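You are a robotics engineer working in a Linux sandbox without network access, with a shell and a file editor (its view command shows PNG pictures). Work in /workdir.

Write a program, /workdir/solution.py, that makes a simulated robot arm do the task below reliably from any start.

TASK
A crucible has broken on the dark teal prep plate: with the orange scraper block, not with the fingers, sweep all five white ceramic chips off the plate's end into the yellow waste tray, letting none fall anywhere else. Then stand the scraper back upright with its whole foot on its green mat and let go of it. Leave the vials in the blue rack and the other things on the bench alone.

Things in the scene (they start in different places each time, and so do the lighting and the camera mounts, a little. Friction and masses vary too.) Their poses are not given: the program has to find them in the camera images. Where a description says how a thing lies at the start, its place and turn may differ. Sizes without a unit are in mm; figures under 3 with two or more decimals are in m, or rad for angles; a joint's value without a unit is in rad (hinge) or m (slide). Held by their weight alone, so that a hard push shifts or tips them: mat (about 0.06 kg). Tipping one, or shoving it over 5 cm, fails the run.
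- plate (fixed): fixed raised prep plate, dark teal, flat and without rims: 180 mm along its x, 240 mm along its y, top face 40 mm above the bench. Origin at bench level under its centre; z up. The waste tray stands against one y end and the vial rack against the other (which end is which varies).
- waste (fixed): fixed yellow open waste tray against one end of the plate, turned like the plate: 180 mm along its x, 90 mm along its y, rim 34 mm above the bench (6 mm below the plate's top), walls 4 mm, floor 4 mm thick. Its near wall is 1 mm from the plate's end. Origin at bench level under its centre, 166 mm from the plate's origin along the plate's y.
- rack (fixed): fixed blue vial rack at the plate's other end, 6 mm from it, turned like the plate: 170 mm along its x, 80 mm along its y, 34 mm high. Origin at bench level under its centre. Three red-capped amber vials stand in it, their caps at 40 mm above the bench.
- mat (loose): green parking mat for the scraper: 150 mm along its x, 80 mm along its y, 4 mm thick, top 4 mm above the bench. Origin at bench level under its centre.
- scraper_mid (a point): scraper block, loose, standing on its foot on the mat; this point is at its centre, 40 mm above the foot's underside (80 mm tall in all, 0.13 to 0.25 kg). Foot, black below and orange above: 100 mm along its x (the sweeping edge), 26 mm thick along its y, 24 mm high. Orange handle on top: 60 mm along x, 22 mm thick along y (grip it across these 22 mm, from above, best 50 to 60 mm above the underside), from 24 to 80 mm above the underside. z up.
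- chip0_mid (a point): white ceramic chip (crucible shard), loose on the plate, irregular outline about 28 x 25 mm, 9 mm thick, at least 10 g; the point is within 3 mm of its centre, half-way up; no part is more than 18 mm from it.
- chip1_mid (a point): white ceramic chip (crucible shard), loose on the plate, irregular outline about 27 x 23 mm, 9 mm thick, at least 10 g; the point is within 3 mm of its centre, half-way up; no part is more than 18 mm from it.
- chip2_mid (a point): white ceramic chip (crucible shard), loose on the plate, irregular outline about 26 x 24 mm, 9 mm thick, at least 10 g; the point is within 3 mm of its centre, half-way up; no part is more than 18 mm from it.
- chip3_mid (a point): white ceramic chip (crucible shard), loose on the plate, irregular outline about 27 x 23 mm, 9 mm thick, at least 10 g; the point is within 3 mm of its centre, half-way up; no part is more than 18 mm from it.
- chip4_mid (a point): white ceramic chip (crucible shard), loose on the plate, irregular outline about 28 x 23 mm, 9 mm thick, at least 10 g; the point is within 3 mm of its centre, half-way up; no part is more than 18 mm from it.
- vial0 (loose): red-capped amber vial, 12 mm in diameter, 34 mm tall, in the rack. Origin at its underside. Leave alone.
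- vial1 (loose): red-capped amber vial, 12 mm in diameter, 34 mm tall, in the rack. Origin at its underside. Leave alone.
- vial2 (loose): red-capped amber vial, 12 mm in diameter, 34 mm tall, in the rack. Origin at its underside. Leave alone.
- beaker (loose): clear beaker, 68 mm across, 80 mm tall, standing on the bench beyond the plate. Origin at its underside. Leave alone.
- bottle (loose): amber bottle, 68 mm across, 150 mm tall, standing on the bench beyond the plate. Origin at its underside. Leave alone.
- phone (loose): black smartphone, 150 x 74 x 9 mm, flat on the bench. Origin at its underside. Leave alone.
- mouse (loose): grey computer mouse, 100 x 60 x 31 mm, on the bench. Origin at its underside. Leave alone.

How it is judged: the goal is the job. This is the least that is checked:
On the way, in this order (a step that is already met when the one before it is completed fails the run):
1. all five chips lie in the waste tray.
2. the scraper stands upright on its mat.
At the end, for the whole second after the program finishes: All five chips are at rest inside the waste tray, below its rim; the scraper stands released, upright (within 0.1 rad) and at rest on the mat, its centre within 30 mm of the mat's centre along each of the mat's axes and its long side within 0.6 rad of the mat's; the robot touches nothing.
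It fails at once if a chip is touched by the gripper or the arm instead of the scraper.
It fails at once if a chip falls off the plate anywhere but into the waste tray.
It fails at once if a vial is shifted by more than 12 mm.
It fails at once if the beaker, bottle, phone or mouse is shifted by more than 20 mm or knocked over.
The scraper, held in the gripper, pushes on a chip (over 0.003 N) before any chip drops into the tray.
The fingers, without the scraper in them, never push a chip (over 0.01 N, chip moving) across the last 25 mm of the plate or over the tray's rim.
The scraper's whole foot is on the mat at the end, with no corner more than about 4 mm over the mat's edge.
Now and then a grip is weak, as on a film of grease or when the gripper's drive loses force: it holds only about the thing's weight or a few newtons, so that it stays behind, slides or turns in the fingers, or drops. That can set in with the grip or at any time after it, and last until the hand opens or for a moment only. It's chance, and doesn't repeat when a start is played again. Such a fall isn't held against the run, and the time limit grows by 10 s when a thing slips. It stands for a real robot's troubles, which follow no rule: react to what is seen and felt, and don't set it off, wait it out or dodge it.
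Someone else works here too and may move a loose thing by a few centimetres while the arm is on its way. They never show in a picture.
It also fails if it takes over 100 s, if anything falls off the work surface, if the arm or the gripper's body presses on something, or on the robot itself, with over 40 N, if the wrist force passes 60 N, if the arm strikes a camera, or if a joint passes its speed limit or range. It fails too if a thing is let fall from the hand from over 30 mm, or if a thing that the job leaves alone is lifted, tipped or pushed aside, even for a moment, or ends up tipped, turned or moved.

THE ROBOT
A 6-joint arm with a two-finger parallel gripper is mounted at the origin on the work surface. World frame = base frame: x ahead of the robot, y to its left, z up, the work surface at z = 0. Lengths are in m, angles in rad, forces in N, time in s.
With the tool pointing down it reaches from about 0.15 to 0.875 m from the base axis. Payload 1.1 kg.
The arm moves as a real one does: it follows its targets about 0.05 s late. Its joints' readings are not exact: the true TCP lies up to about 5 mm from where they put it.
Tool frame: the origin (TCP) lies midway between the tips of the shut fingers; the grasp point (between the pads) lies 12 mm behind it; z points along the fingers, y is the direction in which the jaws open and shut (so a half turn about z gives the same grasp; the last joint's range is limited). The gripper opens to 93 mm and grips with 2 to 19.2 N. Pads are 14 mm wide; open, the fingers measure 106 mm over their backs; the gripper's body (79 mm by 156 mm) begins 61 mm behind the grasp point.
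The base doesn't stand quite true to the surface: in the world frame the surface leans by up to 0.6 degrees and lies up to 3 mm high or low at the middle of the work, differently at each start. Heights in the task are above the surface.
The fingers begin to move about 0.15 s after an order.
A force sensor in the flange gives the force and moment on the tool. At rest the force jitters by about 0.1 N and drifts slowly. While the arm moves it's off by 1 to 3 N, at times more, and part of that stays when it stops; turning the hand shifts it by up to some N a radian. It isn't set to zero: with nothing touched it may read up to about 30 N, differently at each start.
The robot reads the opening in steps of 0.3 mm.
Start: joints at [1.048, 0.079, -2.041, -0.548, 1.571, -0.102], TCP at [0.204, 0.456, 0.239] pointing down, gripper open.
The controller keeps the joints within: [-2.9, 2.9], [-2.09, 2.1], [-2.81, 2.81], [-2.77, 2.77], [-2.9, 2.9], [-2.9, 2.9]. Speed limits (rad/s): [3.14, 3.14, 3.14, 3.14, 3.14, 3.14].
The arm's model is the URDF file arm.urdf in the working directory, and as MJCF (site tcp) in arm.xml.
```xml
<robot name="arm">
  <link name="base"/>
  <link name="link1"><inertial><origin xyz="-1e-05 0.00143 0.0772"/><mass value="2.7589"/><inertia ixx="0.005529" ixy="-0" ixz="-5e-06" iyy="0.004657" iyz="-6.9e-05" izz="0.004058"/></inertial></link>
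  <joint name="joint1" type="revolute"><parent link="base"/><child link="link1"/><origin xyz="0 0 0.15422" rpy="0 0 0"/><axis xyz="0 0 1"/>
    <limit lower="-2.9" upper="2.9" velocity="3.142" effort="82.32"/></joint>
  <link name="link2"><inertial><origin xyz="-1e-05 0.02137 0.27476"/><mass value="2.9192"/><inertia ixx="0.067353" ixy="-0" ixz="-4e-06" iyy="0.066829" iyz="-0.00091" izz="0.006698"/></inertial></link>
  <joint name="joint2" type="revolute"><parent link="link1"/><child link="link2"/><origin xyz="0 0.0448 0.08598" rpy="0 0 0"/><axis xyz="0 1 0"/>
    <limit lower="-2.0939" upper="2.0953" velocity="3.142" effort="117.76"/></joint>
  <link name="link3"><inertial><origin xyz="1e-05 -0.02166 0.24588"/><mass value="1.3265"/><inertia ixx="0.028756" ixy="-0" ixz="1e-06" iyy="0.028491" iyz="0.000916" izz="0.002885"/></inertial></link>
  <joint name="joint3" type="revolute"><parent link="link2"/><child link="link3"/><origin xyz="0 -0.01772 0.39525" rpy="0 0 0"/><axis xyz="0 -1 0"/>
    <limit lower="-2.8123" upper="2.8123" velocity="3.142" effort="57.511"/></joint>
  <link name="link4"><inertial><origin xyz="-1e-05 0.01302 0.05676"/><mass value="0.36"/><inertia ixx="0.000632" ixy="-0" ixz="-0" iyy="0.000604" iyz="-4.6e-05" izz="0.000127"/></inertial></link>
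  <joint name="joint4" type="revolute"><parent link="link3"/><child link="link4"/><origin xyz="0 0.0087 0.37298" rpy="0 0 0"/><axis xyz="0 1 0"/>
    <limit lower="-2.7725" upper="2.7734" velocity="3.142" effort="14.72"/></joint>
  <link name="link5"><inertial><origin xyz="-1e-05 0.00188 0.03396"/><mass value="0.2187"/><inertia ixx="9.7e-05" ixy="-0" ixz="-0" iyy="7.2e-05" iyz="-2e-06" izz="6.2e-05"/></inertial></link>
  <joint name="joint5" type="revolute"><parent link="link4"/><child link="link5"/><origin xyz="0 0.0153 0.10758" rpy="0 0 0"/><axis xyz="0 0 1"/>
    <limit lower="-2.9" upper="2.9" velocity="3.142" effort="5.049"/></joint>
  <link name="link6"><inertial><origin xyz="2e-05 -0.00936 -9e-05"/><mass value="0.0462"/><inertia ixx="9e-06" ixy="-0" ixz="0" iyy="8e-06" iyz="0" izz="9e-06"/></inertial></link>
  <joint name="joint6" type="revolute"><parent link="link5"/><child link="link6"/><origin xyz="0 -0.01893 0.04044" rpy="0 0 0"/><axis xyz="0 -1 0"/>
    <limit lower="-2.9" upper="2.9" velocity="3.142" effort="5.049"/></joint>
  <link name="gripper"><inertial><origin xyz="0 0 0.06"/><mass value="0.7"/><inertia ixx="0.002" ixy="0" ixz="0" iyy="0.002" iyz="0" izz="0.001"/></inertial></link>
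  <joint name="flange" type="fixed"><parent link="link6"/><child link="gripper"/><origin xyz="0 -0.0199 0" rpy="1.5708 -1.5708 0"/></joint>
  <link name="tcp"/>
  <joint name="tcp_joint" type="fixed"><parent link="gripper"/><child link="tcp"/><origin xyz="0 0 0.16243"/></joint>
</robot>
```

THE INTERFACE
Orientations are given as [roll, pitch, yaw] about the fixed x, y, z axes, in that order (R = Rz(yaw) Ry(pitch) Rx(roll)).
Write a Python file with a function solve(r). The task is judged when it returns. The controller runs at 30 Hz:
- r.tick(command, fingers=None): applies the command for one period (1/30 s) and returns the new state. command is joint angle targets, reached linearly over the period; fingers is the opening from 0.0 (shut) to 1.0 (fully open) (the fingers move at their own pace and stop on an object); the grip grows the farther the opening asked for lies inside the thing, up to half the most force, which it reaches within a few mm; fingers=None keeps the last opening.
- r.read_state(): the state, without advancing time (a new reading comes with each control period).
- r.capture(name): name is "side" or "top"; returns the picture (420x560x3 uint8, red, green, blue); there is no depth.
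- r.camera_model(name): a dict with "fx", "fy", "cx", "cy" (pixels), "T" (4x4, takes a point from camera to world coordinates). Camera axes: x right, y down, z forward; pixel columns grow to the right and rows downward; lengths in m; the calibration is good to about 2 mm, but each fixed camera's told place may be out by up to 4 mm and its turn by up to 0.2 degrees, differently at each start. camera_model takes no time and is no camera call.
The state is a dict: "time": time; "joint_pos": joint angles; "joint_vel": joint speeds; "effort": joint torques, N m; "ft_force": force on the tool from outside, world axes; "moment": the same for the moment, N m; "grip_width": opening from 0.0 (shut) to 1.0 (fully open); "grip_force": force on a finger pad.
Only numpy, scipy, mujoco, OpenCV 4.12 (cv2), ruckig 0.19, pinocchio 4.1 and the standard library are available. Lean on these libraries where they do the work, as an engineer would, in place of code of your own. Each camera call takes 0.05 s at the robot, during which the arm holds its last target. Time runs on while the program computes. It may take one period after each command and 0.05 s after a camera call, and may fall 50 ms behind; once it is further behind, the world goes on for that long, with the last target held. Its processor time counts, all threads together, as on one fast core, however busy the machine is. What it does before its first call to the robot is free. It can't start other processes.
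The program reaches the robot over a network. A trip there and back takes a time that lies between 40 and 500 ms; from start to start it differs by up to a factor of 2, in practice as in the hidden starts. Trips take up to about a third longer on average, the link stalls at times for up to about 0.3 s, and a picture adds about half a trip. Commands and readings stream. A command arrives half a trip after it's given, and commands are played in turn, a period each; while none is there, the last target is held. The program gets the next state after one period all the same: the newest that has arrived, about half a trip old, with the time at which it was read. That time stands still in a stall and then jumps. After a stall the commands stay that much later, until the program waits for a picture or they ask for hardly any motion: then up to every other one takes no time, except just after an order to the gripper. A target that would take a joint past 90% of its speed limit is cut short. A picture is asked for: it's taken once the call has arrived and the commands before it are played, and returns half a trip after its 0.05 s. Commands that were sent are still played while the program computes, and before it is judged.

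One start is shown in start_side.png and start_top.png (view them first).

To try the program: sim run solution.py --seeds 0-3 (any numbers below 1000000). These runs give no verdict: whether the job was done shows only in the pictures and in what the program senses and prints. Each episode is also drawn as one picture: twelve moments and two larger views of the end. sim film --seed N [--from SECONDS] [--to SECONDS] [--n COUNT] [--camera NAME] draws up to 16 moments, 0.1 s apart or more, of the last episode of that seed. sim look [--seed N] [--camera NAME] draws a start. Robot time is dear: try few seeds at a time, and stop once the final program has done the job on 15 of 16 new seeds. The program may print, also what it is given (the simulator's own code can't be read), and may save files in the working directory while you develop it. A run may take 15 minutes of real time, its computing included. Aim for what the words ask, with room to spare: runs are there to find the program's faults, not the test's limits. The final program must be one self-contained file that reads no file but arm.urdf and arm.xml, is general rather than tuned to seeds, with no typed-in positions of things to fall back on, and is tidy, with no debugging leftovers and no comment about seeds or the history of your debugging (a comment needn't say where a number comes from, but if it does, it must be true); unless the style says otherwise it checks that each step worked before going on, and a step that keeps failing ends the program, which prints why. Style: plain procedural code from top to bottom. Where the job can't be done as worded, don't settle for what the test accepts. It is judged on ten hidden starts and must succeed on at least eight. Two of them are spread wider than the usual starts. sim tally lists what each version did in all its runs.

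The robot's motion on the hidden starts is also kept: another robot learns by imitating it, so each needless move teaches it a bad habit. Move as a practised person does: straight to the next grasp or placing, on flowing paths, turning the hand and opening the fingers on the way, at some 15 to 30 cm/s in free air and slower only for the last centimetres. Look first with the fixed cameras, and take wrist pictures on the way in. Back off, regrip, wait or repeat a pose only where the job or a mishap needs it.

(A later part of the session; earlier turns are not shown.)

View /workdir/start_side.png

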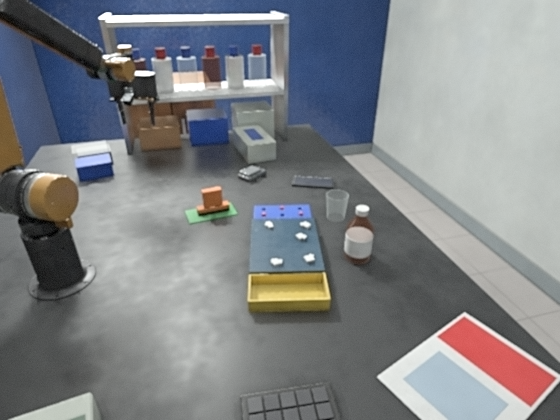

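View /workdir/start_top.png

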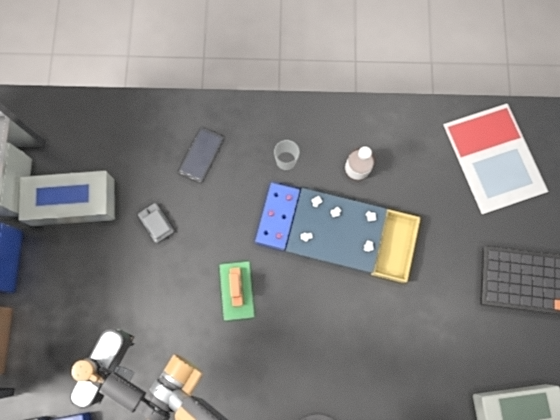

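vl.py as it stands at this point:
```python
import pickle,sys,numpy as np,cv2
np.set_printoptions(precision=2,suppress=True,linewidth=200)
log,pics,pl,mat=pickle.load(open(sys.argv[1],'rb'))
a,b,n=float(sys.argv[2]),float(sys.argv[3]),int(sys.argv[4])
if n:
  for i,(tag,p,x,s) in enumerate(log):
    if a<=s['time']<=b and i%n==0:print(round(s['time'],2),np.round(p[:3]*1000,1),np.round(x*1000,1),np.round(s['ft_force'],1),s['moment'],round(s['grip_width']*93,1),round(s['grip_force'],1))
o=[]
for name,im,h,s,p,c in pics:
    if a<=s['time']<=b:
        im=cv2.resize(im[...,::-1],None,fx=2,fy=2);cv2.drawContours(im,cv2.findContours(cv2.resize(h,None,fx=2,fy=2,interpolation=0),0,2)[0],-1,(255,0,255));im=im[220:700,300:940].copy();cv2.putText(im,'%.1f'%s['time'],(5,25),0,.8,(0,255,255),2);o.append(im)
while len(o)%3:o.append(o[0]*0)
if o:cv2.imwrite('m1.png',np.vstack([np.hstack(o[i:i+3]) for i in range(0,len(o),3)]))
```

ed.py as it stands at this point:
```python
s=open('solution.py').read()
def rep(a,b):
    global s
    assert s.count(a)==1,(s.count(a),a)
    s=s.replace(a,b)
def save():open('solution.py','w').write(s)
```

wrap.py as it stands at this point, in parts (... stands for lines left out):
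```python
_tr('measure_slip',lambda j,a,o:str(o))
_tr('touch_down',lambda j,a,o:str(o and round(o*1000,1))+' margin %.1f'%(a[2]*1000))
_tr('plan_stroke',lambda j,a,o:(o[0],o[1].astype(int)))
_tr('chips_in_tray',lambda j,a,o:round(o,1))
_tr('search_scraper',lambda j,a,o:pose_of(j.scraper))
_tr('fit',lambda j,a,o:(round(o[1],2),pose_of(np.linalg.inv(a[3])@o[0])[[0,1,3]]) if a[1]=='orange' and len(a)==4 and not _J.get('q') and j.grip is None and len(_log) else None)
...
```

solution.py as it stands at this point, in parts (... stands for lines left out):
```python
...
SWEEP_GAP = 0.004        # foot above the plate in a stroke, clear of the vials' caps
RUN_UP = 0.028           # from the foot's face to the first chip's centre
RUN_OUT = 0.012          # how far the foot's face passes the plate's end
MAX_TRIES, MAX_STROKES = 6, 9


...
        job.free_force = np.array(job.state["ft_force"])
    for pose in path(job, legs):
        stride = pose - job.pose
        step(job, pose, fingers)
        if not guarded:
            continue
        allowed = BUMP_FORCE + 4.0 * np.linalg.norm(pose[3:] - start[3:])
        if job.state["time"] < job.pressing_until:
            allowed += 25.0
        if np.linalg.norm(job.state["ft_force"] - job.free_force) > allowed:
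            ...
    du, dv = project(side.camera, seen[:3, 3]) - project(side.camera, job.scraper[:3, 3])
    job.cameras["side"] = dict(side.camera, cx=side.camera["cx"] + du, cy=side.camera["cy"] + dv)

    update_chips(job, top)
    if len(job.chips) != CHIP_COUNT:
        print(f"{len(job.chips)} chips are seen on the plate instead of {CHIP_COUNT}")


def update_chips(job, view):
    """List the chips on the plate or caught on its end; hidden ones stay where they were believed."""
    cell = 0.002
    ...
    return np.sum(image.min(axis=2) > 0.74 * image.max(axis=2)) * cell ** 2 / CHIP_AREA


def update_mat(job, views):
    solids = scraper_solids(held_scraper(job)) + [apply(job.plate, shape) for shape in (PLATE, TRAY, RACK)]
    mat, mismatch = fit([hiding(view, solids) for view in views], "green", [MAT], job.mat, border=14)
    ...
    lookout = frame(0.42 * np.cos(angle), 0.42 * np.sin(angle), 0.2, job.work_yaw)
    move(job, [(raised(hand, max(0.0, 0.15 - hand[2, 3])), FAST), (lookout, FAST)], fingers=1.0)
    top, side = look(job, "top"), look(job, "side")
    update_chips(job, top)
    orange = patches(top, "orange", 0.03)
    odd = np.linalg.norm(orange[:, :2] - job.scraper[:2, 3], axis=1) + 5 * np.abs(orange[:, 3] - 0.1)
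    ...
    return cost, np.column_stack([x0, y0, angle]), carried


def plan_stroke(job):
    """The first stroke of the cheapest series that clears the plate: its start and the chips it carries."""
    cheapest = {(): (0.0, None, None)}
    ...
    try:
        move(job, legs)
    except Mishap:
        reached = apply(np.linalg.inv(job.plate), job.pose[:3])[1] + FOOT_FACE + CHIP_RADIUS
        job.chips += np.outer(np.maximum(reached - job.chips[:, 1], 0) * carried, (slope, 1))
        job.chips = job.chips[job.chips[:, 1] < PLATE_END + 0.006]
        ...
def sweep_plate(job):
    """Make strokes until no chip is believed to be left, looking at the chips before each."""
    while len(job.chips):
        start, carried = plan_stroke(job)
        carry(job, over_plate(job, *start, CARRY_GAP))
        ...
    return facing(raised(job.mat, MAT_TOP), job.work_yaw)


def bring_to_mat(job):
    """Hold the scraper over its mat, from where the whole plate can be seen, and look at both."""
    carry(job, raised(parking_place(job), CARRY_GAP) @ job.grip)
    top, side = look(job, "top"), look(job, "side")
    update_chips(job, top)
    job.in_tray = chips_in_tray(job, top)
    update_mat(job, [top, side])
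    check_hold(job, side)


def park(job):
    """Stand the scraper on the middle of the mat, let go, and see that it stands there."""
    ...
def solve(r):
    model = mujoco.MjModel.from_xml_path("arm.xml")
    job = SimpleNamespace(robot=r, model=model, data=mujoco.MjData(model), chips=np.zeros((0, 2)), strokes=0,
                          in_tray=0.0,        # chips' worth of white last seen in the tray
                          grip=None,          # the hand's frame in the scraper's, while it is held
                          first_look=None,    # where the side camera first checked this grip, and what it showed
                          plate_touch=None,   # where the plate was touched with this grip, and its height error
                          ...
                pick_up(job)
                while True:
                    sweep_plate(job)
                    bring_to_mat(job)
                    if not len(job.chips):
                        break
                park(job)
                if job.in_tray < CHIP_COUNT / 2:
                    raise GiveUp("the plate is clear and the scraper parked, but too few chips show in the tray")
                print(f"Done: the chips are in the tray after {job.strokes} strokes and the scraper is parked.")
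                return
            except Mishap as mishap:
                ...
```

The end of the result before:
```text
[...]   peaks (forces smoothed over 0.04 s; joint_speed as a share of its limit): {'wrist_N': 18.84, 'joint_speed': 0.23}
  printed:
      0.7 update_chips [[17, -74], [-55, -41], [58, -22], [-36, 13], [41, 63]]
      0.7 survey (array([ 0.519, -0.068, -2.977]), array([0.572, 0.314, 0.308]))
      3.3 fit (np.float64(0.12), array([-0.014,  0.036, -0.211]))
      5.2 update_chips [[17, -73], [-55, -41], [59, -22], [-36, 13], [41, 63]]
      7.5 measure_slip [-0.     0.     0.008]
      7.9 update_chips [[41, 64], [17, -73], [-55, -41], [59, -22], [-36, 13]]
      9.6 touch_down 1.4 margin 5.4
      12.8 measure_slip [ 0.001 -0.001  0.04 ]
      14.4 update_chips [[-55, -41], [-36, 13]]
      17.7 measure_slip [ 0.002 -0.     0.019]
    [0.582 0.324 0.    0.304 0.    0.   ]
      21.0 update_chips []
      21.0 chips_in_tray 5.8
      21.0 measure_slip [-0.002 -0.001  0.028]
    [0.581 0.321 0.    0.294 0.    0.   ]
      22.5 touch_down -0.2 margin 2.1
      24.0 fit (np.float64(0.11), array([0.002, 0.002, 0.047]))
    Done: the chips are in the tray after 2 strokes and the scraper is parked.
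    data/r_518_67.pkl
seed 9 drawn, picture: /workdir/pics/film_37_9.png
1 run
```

```bash
cd /workdir; python vl.py data/r_587_113.pkl 11.5 15.2 3 | cut -c1-110; python vl.py data/r_587_113.pkl 12 24 0; cp m1.png m2.png;  python vl.py data/r_605_-12.pkl 12 30 0
```

View /workdir/m2.png

View /workdir/m1.png

```text
11.5 [561.5 -96.5  98.2] [ 564.7 -131.4   98.2] [-3.4 -4.9 -3.7] [-0.05  0.06 -0.08] 21.9 9.6
11.6 [560.4 -83.5  98.2] [ 563.5 -118.5   98.2] [-4.1 -4.6 -3.8] [-0.05  0.06 -0.09] 21.9 9.6
11.71 [559.2 -70.6  98.2] [ 562.5 -104.5   98.4] [-3.3 -5.3 -2. ] [-0.03  0.04 -0.09] 22.2 9.6
11.81 [558.  -57.6  98.2] [561.7 -92.2  99. ] [-3.1 -6.3 -1.7] [-0.17  0.   -0.09] 22.5 9.6
11.9 [556.8 -44.7  98.2] [560.8 -80.4  99.2] [-3.6 -4.3  0.8] [-0.3   0.02 -0.1 ] 22.5 9.6
12.01 [555.2 -31.8  98.3] [559.6 -66.5  99.4] [-2.6 -5.2  1.8] [-0.4   0.02 -0.09] 22.8 9.6
12.11 [552.7 -19.2  98.3] [558.5 -53.7  99.5] [-1.9 -7.8 -0.8] [-0.32 -0.11 -0.1 ] 22.8 9.6
12.2 [550.   -8.5  98.3] [557.3 -41.8  99.4] [-3.3 -7.8  7.2] [-1.5  -0.12 -0.1 ] 22.8 9.6
12.31 [550.5 -10.9  98.4] [555.3 -27.8  99.3] [ -1.1 -13.1   1.5] [-1.58 -0.14 -0.14] 22.8 9.6
12.4 [552.7 -20.7  98.7] [552.3 -15.6  98.8] [-2.1 -5.8  3. ] [-0.61 -0.17 -0.12] 22.8 9.6
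12.51 [555.5 -33.8  99.1] [549.8  -7.   98.4] [-2.5 -5.8  1.2] [-0.51 -0.1  -0.1 ] 22.8 9.6
12.61 [557.1 -40.8  99.3] [549.8 -10.2  98.2] [-3.3 -2.8 -0.7] [ 0.16  0.07 -0.07] 22.5 9.6
13.08 [557.3 -41.8  99.4] [556.7 -42.5  98.8] [-3.7 -3.6 -2.5] [ 0.07  0.11 -0.07] 22.5 9.6
13.18 [557.  -41.8  99.4] [556.9 -42.3  99. ] [-3.8 -3.8 -2.1] [ 0.03  0.12 -0.08] 22.5 9.6
13.28 [556.6 -42.   99.4] [557.2 -42.1  99.2] [-3.4 -3.6 -1.8] [ 0.03  0.08 -0.07] 22.5 9.6
13.38 [556.3 -42.   99.4] [557.6 -42.1  99.5] [-3.6 -3.6 -1.9] [ 0.02  0.1  -0.08] 22.5 9.6
13.48 [556.3 -42.   99.4] [557.9 -41.5  99.7] [-3.1 -3.9 -1.7] [ 0.06 -0.02 -0.08] 22.5 9.6
13.58 [556.3 -42.   99.1] [557.1 -41.1  99.2] [-3.3 -3.8 -1.5] [ 0.09 -0.02 -0.08] 22.5 9.6
13.68 [556.3 -42.   98.6] [556.5 -41.4  99.1] [-2.7 -3.8 -1.9] [ 0.07 -0.03 -0.08] 22.5 9.6
13.78 [556.3 -42.   97.8] [556.5 -41.6  99.2] [-2.7 -3.5 -2.1] [ 0.06 -0.03 -0.08] 22.5 9.6
13.88 [556.3 -42.   97. ] [556.5 -41.8  99.2] [-3.  -3.5 -1.7] [ 0.1   0.02 -0.07] 22.5 9.6
13.98 [556.3 -42.   96.2] [556.6 -41.9  99.3] [-3.5 -3.3 -1.3] [ 0.11  0.1  -0.07] 22.5 9.6
14.08 [556.3 -42.   95.4] [556.7 -42.   98.9] [-3.4 -3.2 -0.8] [ 0.14  0.08 -0.07] 22.5 9.6
14.18 [556.3 -42.   94.6] [556.6 -42.   97.7] [-2.7 -3.5 -0.5] [ 0.14  0.05 -0.07] 22.5 9.6
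14.28 [556.3 -42.   93.8] [556.5 -42.   96.5] [-3.6 -3.2 -0.5] [ 0.15  0.05 -0.08] 22.5 9.6
14.38 [556.3 -42.   93. ] [556.4 -42.   95.4] [-3.8 -3.5 -0.6] [ 0.16  0.06 -0.08] 22.5 9.6
14.48 [556.3 -42.   92.2] [556.4 -42.   94.5] [-3.9 -3.1 -0.9] [ 0.18  0.06 -0.08] 22.5 9.6
14.58 [556.3 -42.   91.4] [556.3 -42.   93.6] [-3.7 -3.  -0.6] [ 0.18  0.06 -0.07] 22.5 9.6
14.68 [556.3 -42.   90.6] [556.3 -42.   92.8] [-3.5 -3.  -0.4] [ 0.18  0.06 -0.07] 22.5 9.6
14.78 [556.3 -42.   89.8] [556.3 -42.   92. ] [-3.3 -3.1 -0.5] [ 0.2   0.07 -0.08] 22.5 9.6
14.88 [556.3 -42.   89.3] [556.3 -42.   91.1] [-3.4 -2.9 -0.1] [ 0.21  0.07 -0.07] 22.5 9.6
14.97 [556.3 -42.   89.1] [556.3 -42.   90.4] [-3.5 -3.1  0. ] [ 0.22  0.06 -0.07] 22.5 9.6
15.08 [556.3 -42.   89.1] [556.3 -42.   89.6] [-3.5 -3.4 -0. ] [ 0.23  0.07 -0.08] 22.5 9.6
15.17 [556.3 -42.   89.1] [556.3 -42.   89.2] [-3.8 -3.3  0. ] [ 0.23  0.07 -0.08] 22.5 9.6
```

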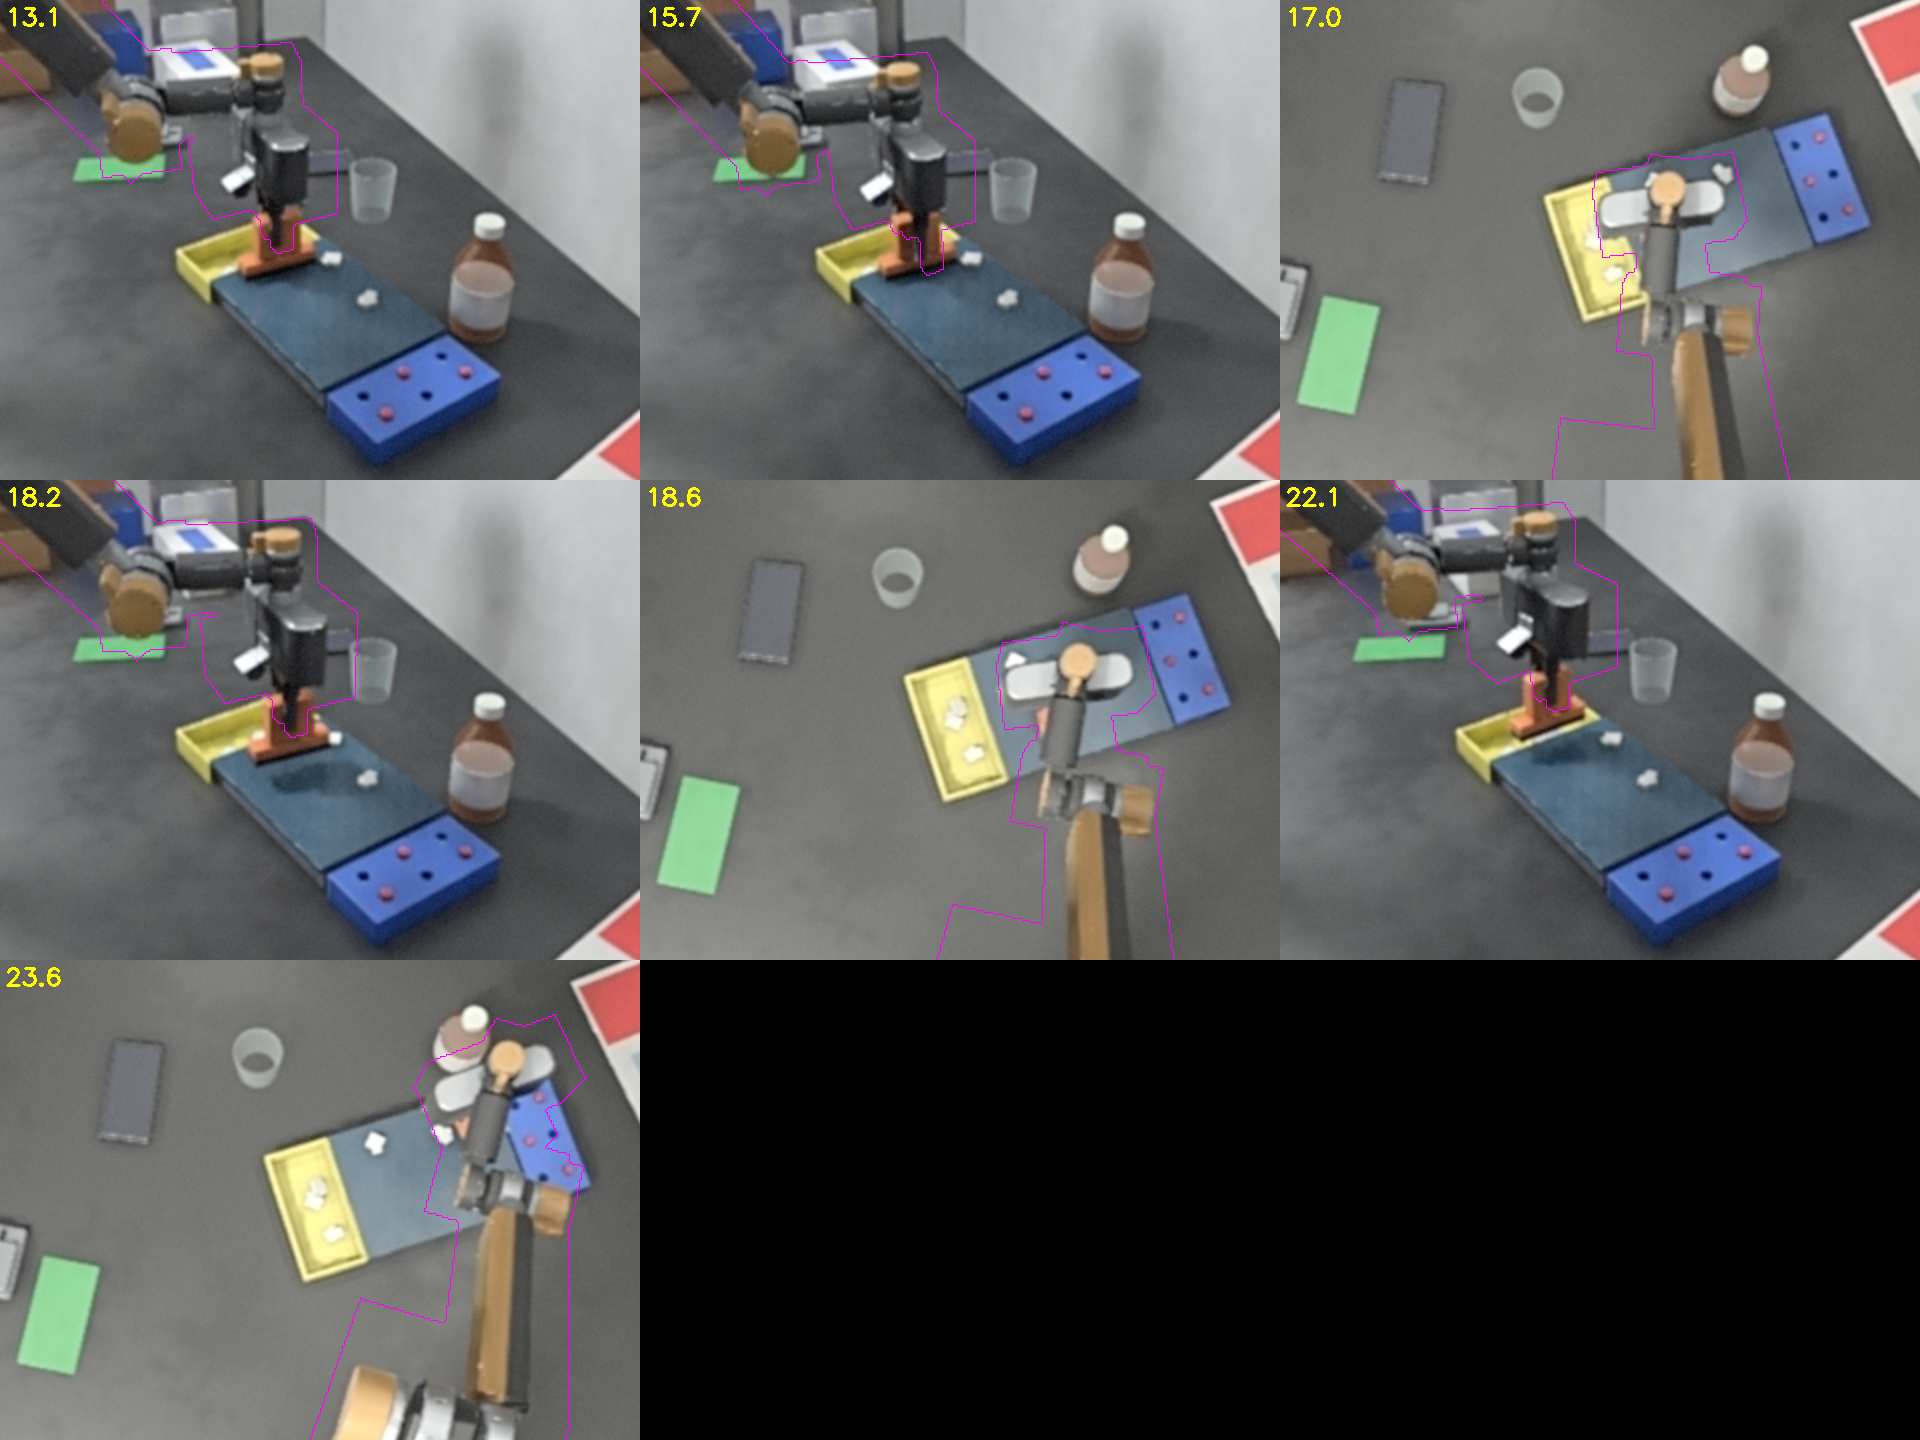

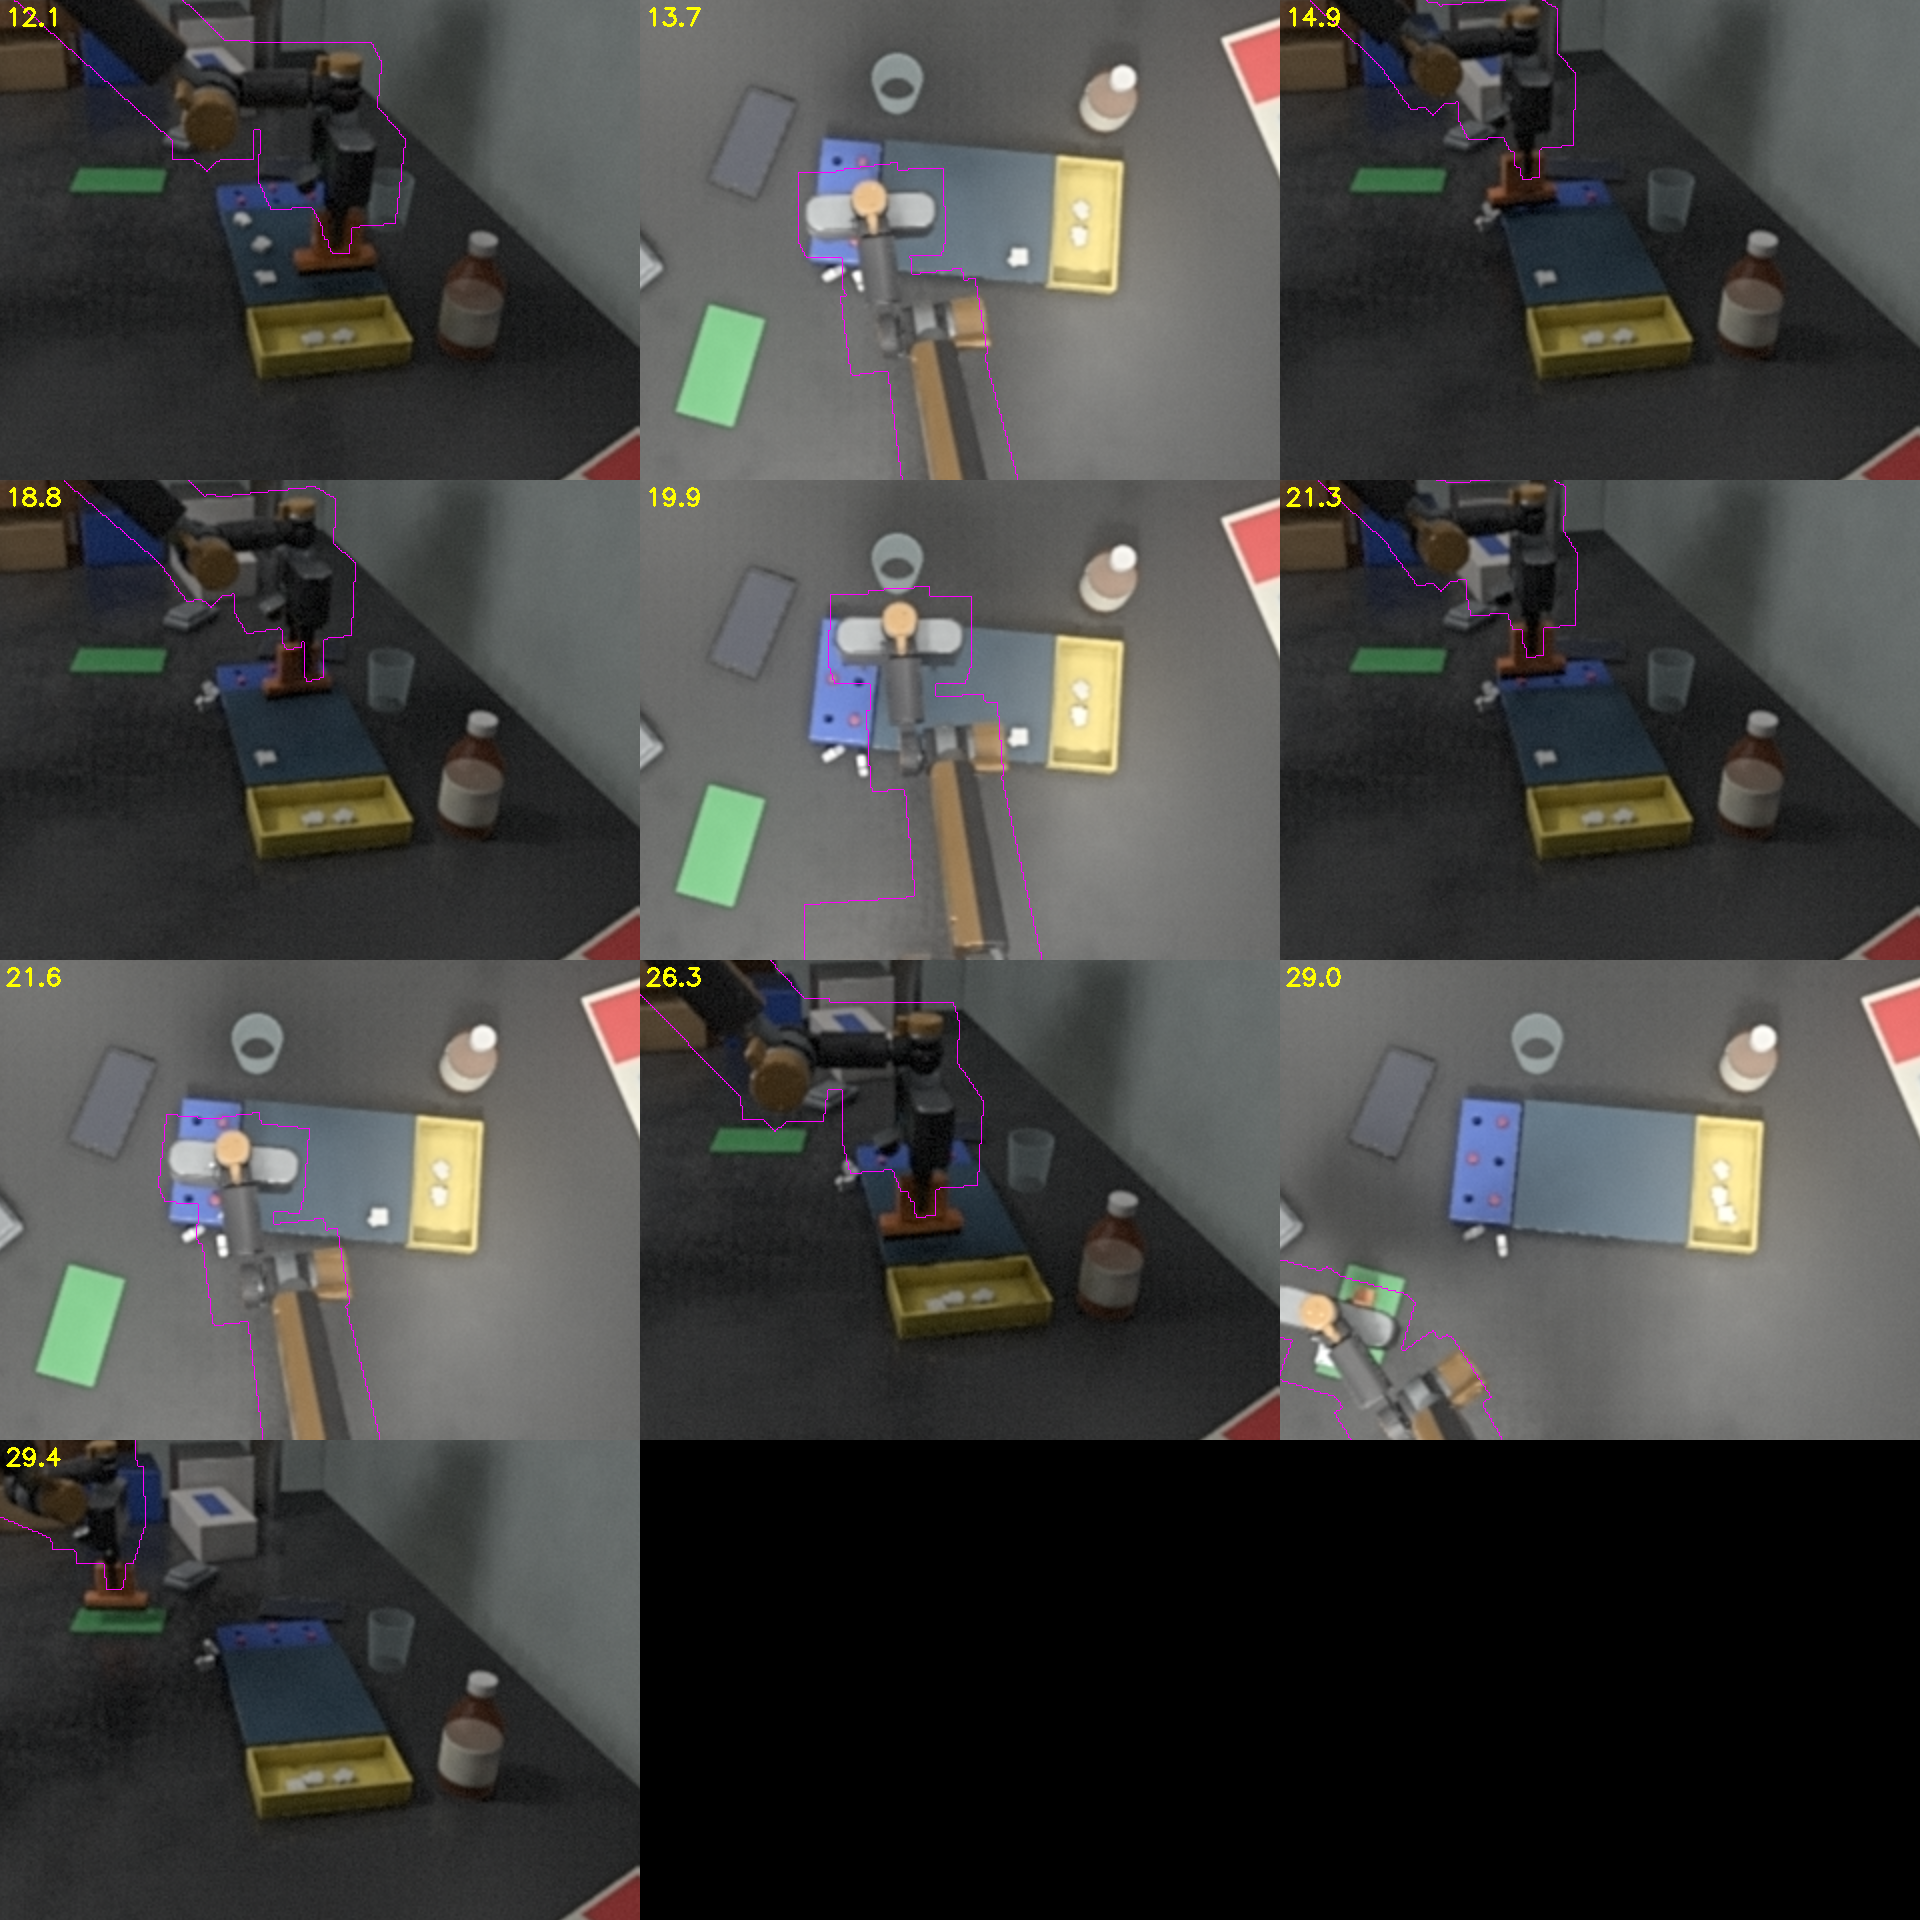

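```bash
cd /workdir; python - <<'E'
from ed import *
import ed
a=s.index("def update_chips");b=s.index("def update_mat")
ed.s=s[:a]+'''def white_cells(job, view, half_width, y_range, height):
    """Lay a level grid over the plate's frame: its cells' (x, y), which are chip-white, and which hidden."""
    cells = np.dstack(np.meshgrid(np.arange(-half_width, half_width + CELL / 2, CELL), np.arange(*y_range, CELL)))
    points = apply(job.plate, np.dstack([cells, np.full(cells.shape[:2], height)]))
    spots = project(view.camera, points).astype(np.float32)
    image = cv2.remap(view.image, spots, None, cv2.INTER_LINEAR).astype(np.float32)
    hidden = cv2.remap(view.hidden, spots, None, cv2.INTER_NEAREST) > 0
    white = cv2.GaussianBlur(image.min(axis=2), (0, 0), 0.8)
    ground = cv2.morphologyEx(np.where(hidden, 255, white).astype(np.float32), cv2.MORPH_OPEN, np.ones((25, 25)))
    bright = white - ground > np.minimum(0.45 * ground + 10, (255 - ground) / 2)
    colourless = white > 0.78 * image.max(axis=2)
    mask = cv2.morphologyEx((bright & colourless & ~hidden).astype(np.uint8), cv2.MORPH_OPEN, np.ones((3, 3)))
    return cells, mask, hidden


def update_chips(job, view):
    """List the chips on the plate or caught on its end; hidden ones stay where they were believed."""
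    cells, mask, hidden = white_cells(job, view, 0.086, (-0.116, 0.150), PLATE_TOP + CHIP_TOP)
    kept = [chip for chip in job.chips if np.any(np.linalg.norm(cells[hidden] - chip, axis=1) < CHIP_RADIUS)]
    found = []
    count, labels = cv2.connectedComponents(mask)
    for label in range(1, count):
        points = cells[labels == label]
        share = len(points) * CELL ** 2 / CHIP_AREA
        if share > 0.3:
            centres = points[np.linspace(0, len(points) - 1, max(1, int(share + 0.35))).astype(int)]
            found += list(kmeans2(points, centres, minit="matrix")[0])
    found = [chip for chip in found if chip[1] < PLATE_END + 0.006
             and all(np.linalg.norm(chip - other) > 0.02 for other in kept)]
    job.chips = np.array((found + kept)[:CHIP_COUNT + 2]).reshape(-1, 2)


def lost_chips(job, view):
    """With the plate clear: what shows that not all the chips went into the tray, if anything."""
    cells, now, _ = white_cells(job, view, 0.15, (-0.26, 0.26), 0.015)
    _, before, _ = white_cells(job, job.first_top, 0.15, (-0.26, 0.26), 0.015)
    x, y = np.abs(cells[..., 0]), cells[..., 1]
    in_tray = (x < PLATE_SIDE) & (y > PLATE_END) & (y < TRAY[-1, 1])
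    outside = (x > PLATE_SIDE + 0.005) | (y < -PLATE_END) | (y > TRAY[-1, 1] + 0.005)
    new = (now > 0) & (cv2.dilate(before, np.ones((7, 7))) == 0)
    if np.sum(new & outside) * CELL ** 2 > 0.3 * CHIP_AREA:
        return "something white has fallen beside the plate"
    if np.sum(now[in_tray]) * CELL ** 2 < 0.5 * CHIP_COUNT * CHIP_AREA:
        return "too few chips show in the tray"
    return None


'''+s[b:]
rep("MAX_TRIES, MAX_STROKES","CELL = 0.002             # pitch of the grid on which chips are looked for\nMAX_TRIES, MAX_STROKES")
rep("    update_chips(job, top)\n    if len(job.chips) != CHIP_COUNT","    job.first_top = top\n    update_chips(job, top)\n    if len(job.chips) != CHIP_COUNT")
rep("    job.in_tray = chips_in_tray(job, top)\n","")
rep('''    update_mat(job, [top, side])
    check_hold(job, side)
''','''    update_mat(job, [top, side])
    check_hold(job, side)
    return top
''')
rep("can be seen, and look at both.","can be seen; returns the top view.")
rep("                    bring_to_mat(job)\n","                    top = bring_to_mat(job)\n")
rep('''                if job.in_tray < CHIP_COUNT / 2:
                    raise GiveUp("the plate is clear and the scraper parked, but too few chips show in the tray")
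''','''                loss = lost_chips(job, top)
                if loss:
                    raise GiveUp(f"the plate is clear and the scraper is parked, but {loss}")
''')
rep("\n                          in_tray=0.0,        # chips' worth of white last seen in the tray","")
rep('''        step(job, pose, fingers)
        if not guarded:
            continue
''','''        step(job, pose, fingers)
        if not guarded:
            continue
        job.got_to = pose
''')
rep("apply(np.linalg.inv(job.plate), job.pose[:3])[1] + FOOT_FACE","apply(np.linalg.inv(job.plate), job.got_to[:3])[1] + FOOT_FACE")
save()
E
sed -i "s/_tr('chips_in_tray',lambda j,a,o:round(o,1))/_tr('lost_chips',lambda j,a,o:str(o))/" wrap.py
cat > t8.py <<'E'
import glob,pickle,numpy as np,solution as S,cv2
from types import SimpleNamespace as NS
for f in sorted(glob.glob('data/r_*.pkl')):
    log,pics,pl,mat=pickle.load(open(f,'rb'));t=[NS(image=p[1],hidden=p[2],camera=p[5]) for p in pics if p[0]=='top']
    j=NS(plate=pl,first_top=t[0]);c,n,_=S.white_cells(j,t[-1],.15,(-.26,.26),.015)
    d=cv2.absdiff(cv2.blur(t[0].image,(5,5)),cv2.blur(t[1].image,(5,5))).max(2)*(cv2.dilate(t[0].hidden|t[1].hidden,np.ones((9,9)))==0)
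    print(f,S.lost_chips(j,t[-1]),n[(abs(c[...,0])<.09)&(c[...,1]>.12)&(c[...,1]<.211)].sum()*4e-6/5.4e-4,(d>50).sum())
E
python t8.py
mk(){ (cat solution.py wrap.py; echo "$2"; cat inj.py) > $1; }
mk iE.py "WHEN=lambda j,p:j.strokes==0 and j.pose[1]<j.scraper[1,3]-.03;TICKS=9999;WIDTH=22.6"
(cat solution.py wrap.py; cat <<'E'
_sv=survey
def survey(j):
    _sv(j);T=facing(j.scraper,j.work_yaw);d=1 if j.plate[0,3]>.55 else -1
    move(j,[(T@frame(0,-d*.04,.15),.25),(T@frame(0,-d*.04,.07),.15),(T@frame(0,d*.03,.07),.06),(T@frame(0,d*.03,.13),.15)],0.,guarded=False)
E
) > iD.py
(sim run iD.py --seeds 9,11; sim run iE.py --seeds 12) | grep -v "plan_stroke"
```

```text
data/r_478_160.pkl too few chips show in the tray 1.9481481481481482 185
data/r_518_67.pkl None 4.0814814814814815 237
data/r_521_89.pkl None 3.2666666666666666 6
data/r_538_98.pkl None 3.859259259259259 5
data/r_541_112.pkl None 3.4148148148148145 167
data/r_577_24.pkl None 3.444444444444444 4
data/r_587_113.pkl too few chips show in the tray 2.355555555555555 0
data/r_593_197.pkl None 3.562962962962963 40
data/r_595_-16.pkl None 3.333333333333333 405
data/r_599_129.pkl None 3.1703703703703705 0
data/r_605_-12.pkl something white has fallen beside the plate 2.096296296296296 24
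data/r_608_61.pkl None 3.511111111111111 30
data/r_637_46.pkl None 3.9777777777777774 0
seed 9: ran (43.99 s, 0.42 s of it while the program computed)
  peaks (forces smoothed over 0.04 s; joint_speed as a share of its limit): {'wrist_N': 19.21, 'joint_speed': 0.5}
  printed:
      0.7 update_chips [[17, -74], [-55, -41], [58, -22], [-36, 13], [41, 63]]
      0.7 survey (array([ 0.519, -0.068, -2.977]), array([0.572, 0.314, 0.308]))
      5.7 fit (np.float64(0.73), array([-0.02 , -0.046,  1.069]))
      8.5 update_chips [[17, -74], [-55, -41], [58, -22], [-36, 13], [41, 63]]
      8.5 fit (np.float64(0.15), array([-0.   , -0.001, -0.035]))
      8.5 search_scraper [0.582 0.287 0.013 0.272 0.    1.571]
      12.6 update_chips [[-55, -41], [58, -22], [-36, 13], [41, 63], [17, -74]]
      18.3 touch_down -0.8 margin 12.0
      22.4 fit (np.float64(0.11), array([0.002, 0.005, 0.07 ]))
      23.9 update_chips [[17, -74], [-55, -41], [59, -22], [-36, 13], [41, 63]]
      26.2 measure_slip [0.001 0.001 0.002]
      26.7 update_chips [[41, 64], [17, -74], [-55, -41], [59, -22], [-36, 13]]
      28.4 touch_down 1.1 margin 5.5
      31.6 measure_slip [ 0.001 -0.001  0.046]
      33.2 update_chips [[-55, -41], [-36, 13]]
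      36.5 measure_slip [ 0.002 -0.     0.024]
      39.8 update_chips []
      39.8 measure_slip [-0.002  0.001  0.019]
      41.0 touch_down -0.6 margin 2.0
      42.5 fit (np.float64(0.11), array([0.001, 0.002, 0.048]))
      42.5 lost_chips None
    Done: the chips are in the tray after 2 strokes and the scraper is parked.
    data/r_518_67.pkl
seed 11: ran (66.2 s, 0.84 s of it while the program computed)
  peaks (forces smoothed over 0.04 s; joint_speed as a share of its limit): {'wrist_N': 14.46, 'joint_speed': 0.78}
  printed:
      0.7 update_chips [[39, -95], [-40, -80], [16, -38], [-16, 53], [63, 60]]
      0.7 survey (array([ 0.599, -0.13 ,  2.858]), array([0.468, 0.355, 0.281]))
      5.3 fit (np.float64(0.78), array([0.002, 0.037, 1.051]))
      7.9 update_chips [[39, -95], [-40, -80], [16, -38], [-16, 53], [63, 60]]
      7.9 fit (np.float64(0.15), array([0.001, 0.028, 0.104]))
      7.9 search_scraper [ 0.462  0.381  0.041 -2.863 -0.104  1.971]
      12.2 update_chips [[39, -95], [-40, -80], [16, -38], [-16, 53], [63, 60]]
    12.9 s: the scraper left the fingers
      15.7 fit (np.float64(0.66), array([-0.014,  0.026, -0.373]))
      18.2 update_chips [[39, -95], [-40, -80], [16, -38], [-16, 53], [63, 60]]
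      18.2 fit (np.float64(0.16), array([0.001, 0.027, 0.12 ]))
      18.2 search_scraper [ 0.443  0.366  0.04  -2.819 -0.12   1.948]
      22.5 update_chips [[39, -95], [-40, -80], [16, -38], [-16, 53], [63, 60]]
    23.2 s: the scraper left the fingers
      26.0 fit (np.float64(0.69), array([-0.012,  0.033, -0.408]))
      28.4 update_chips [[39, -95], [-40, -80], [16, -38], [-16, 53], [63, 60]]
      28.4 fit (np.float64(0.16), array([0.002, 0.028, 0.044]))
      28.4 search_scraper [ 0.415  0.355  0.041 -2.816 -0.044  1.96 ]
      32.7 update_chips [[39, -95], [-40, -80], [16, -38], [-16, 53], [63, 60]]
      38.6 touch_down -1.0 margin 12.0
      42.7 fit (np.float64(0.08), array([-0.005,  0.03 , -0.058]))
      44.4 update_chips [[39, -95], [-40, -80], [16, -38], [-16, 53], [63, 60]]
      47.4 measure_slip [ 0.001 -0.003  0.014]
      47.8 update_chips [[39, -95], [-40, -80], [16, -38], [-16, 53], [63, 60]]
      49.6 touch_down 2.2 margin 7.2
      52.8 measure_slip [ 0.003 -0.001  0.021]
      54.5 update_chips [[23, -17], [63, 60], [39, -95], [16, -38]]
      58.6 measure_slip [ 0.001 -0.001  0.029]
      62.2 update_chips []
      62.2 measure_slip [-0.005 -0.001  0.027]
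      63.1 touch_down 1.1 margin 2.3
      64.7 fit (np.float64(0.08), array([-0.001,  0.003,  0.064]))
      64.7 lost_chips None
    Done: the chips are in the tray after 2 strokes and the scraper is parked.
    data/r_599_129.pkl
seed 9 drawn, picture: /workdir/pics/film_39_9.png
seed 11 drawn, picture: /workdir/pics/film_39_11.png
2 run
seed 12: ran (55.8 s, 0.49 s of it while the program computed)
  peaks (forces smoothed over 0.04 s; joint_speed as a share of its limit): {'wrist_N': 16.29, 'joint_speed': 0.44}
  printed:
      0.9 update_chips [[-57, -84], [28, -66], [7, -8], [42, 49], [-18, 92]]
      0.9 survey (array([ 0.578, -0.024, -0.195]), array([0.463, 0.441, 0.041]))
      3.0 fit (np.float64(0.09), array([-0.   , -0.   ,  0.048]))
      4.6 update_chips [[-57, -84], [28, -66], [7, -8], [42, 49], [-18, 92]]
      INJECT 5.2333
      8.1 measure_slip None
    8.1 s: the scraper is not seen in the fingers
      8.7 measure_slip None
      13.8 touch_down None margin 10.0
      14.7 fit (1.0, array([-0., -0.,  0.]))
      17.6 update_chips [[-57, -84], [28, -66], [7, -8], [42, 49], [-18, 92]]
      17.6 fit (np.float64(0.16), array([-0.   ,  0.003,  0.016]))
      17.6 search_scraper [ 0.438  0.328  0.013 -0.172  0.     1.571]
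      21.6 update_chips [[-58, -84], [28, -66], [7, -8], [42, 49], [-18, 92]]
      27.8 touch_down -3.1 margin 12.0
      32.0 fit (np.float64(0.1), array([0.002, 0.004, 0.042]))
      33.7 update_chips [[-58, -84], [28, -66], [7, -8], [42, 49], [-18, 92]]
      37.1 measure_slip [-0.003  0.003  0.01 ]
      37.7 update_chips [[6, -8], [42, 49], [-18, 91], [-58, -84], [28, -66]]
      39.6 touch_down 3.3 margin 8.4
      42.9 measure_slip [-0.    -0.002  0.016]
      44.6 update_chips [[-58, -84]]
      48.4 measure_slip [-0.002 -0.002  0.037]
      51.5 update_chips []
      51.5 measure_slip [0.    0.    0.001]
      52.7 touch_down -0.1 margin 2.0
      54.3 fit (np.float64(0.1), array([-0.001,  0.004,  0.072]))
      54.3 lost_chips None
    Done: the chips are in the tray after 2 strokes and the scraper is parked.
    data/r_577_24.pkl
seed 12 drawn, picture: /workdir/pics/film_40_12.png
1 run
```

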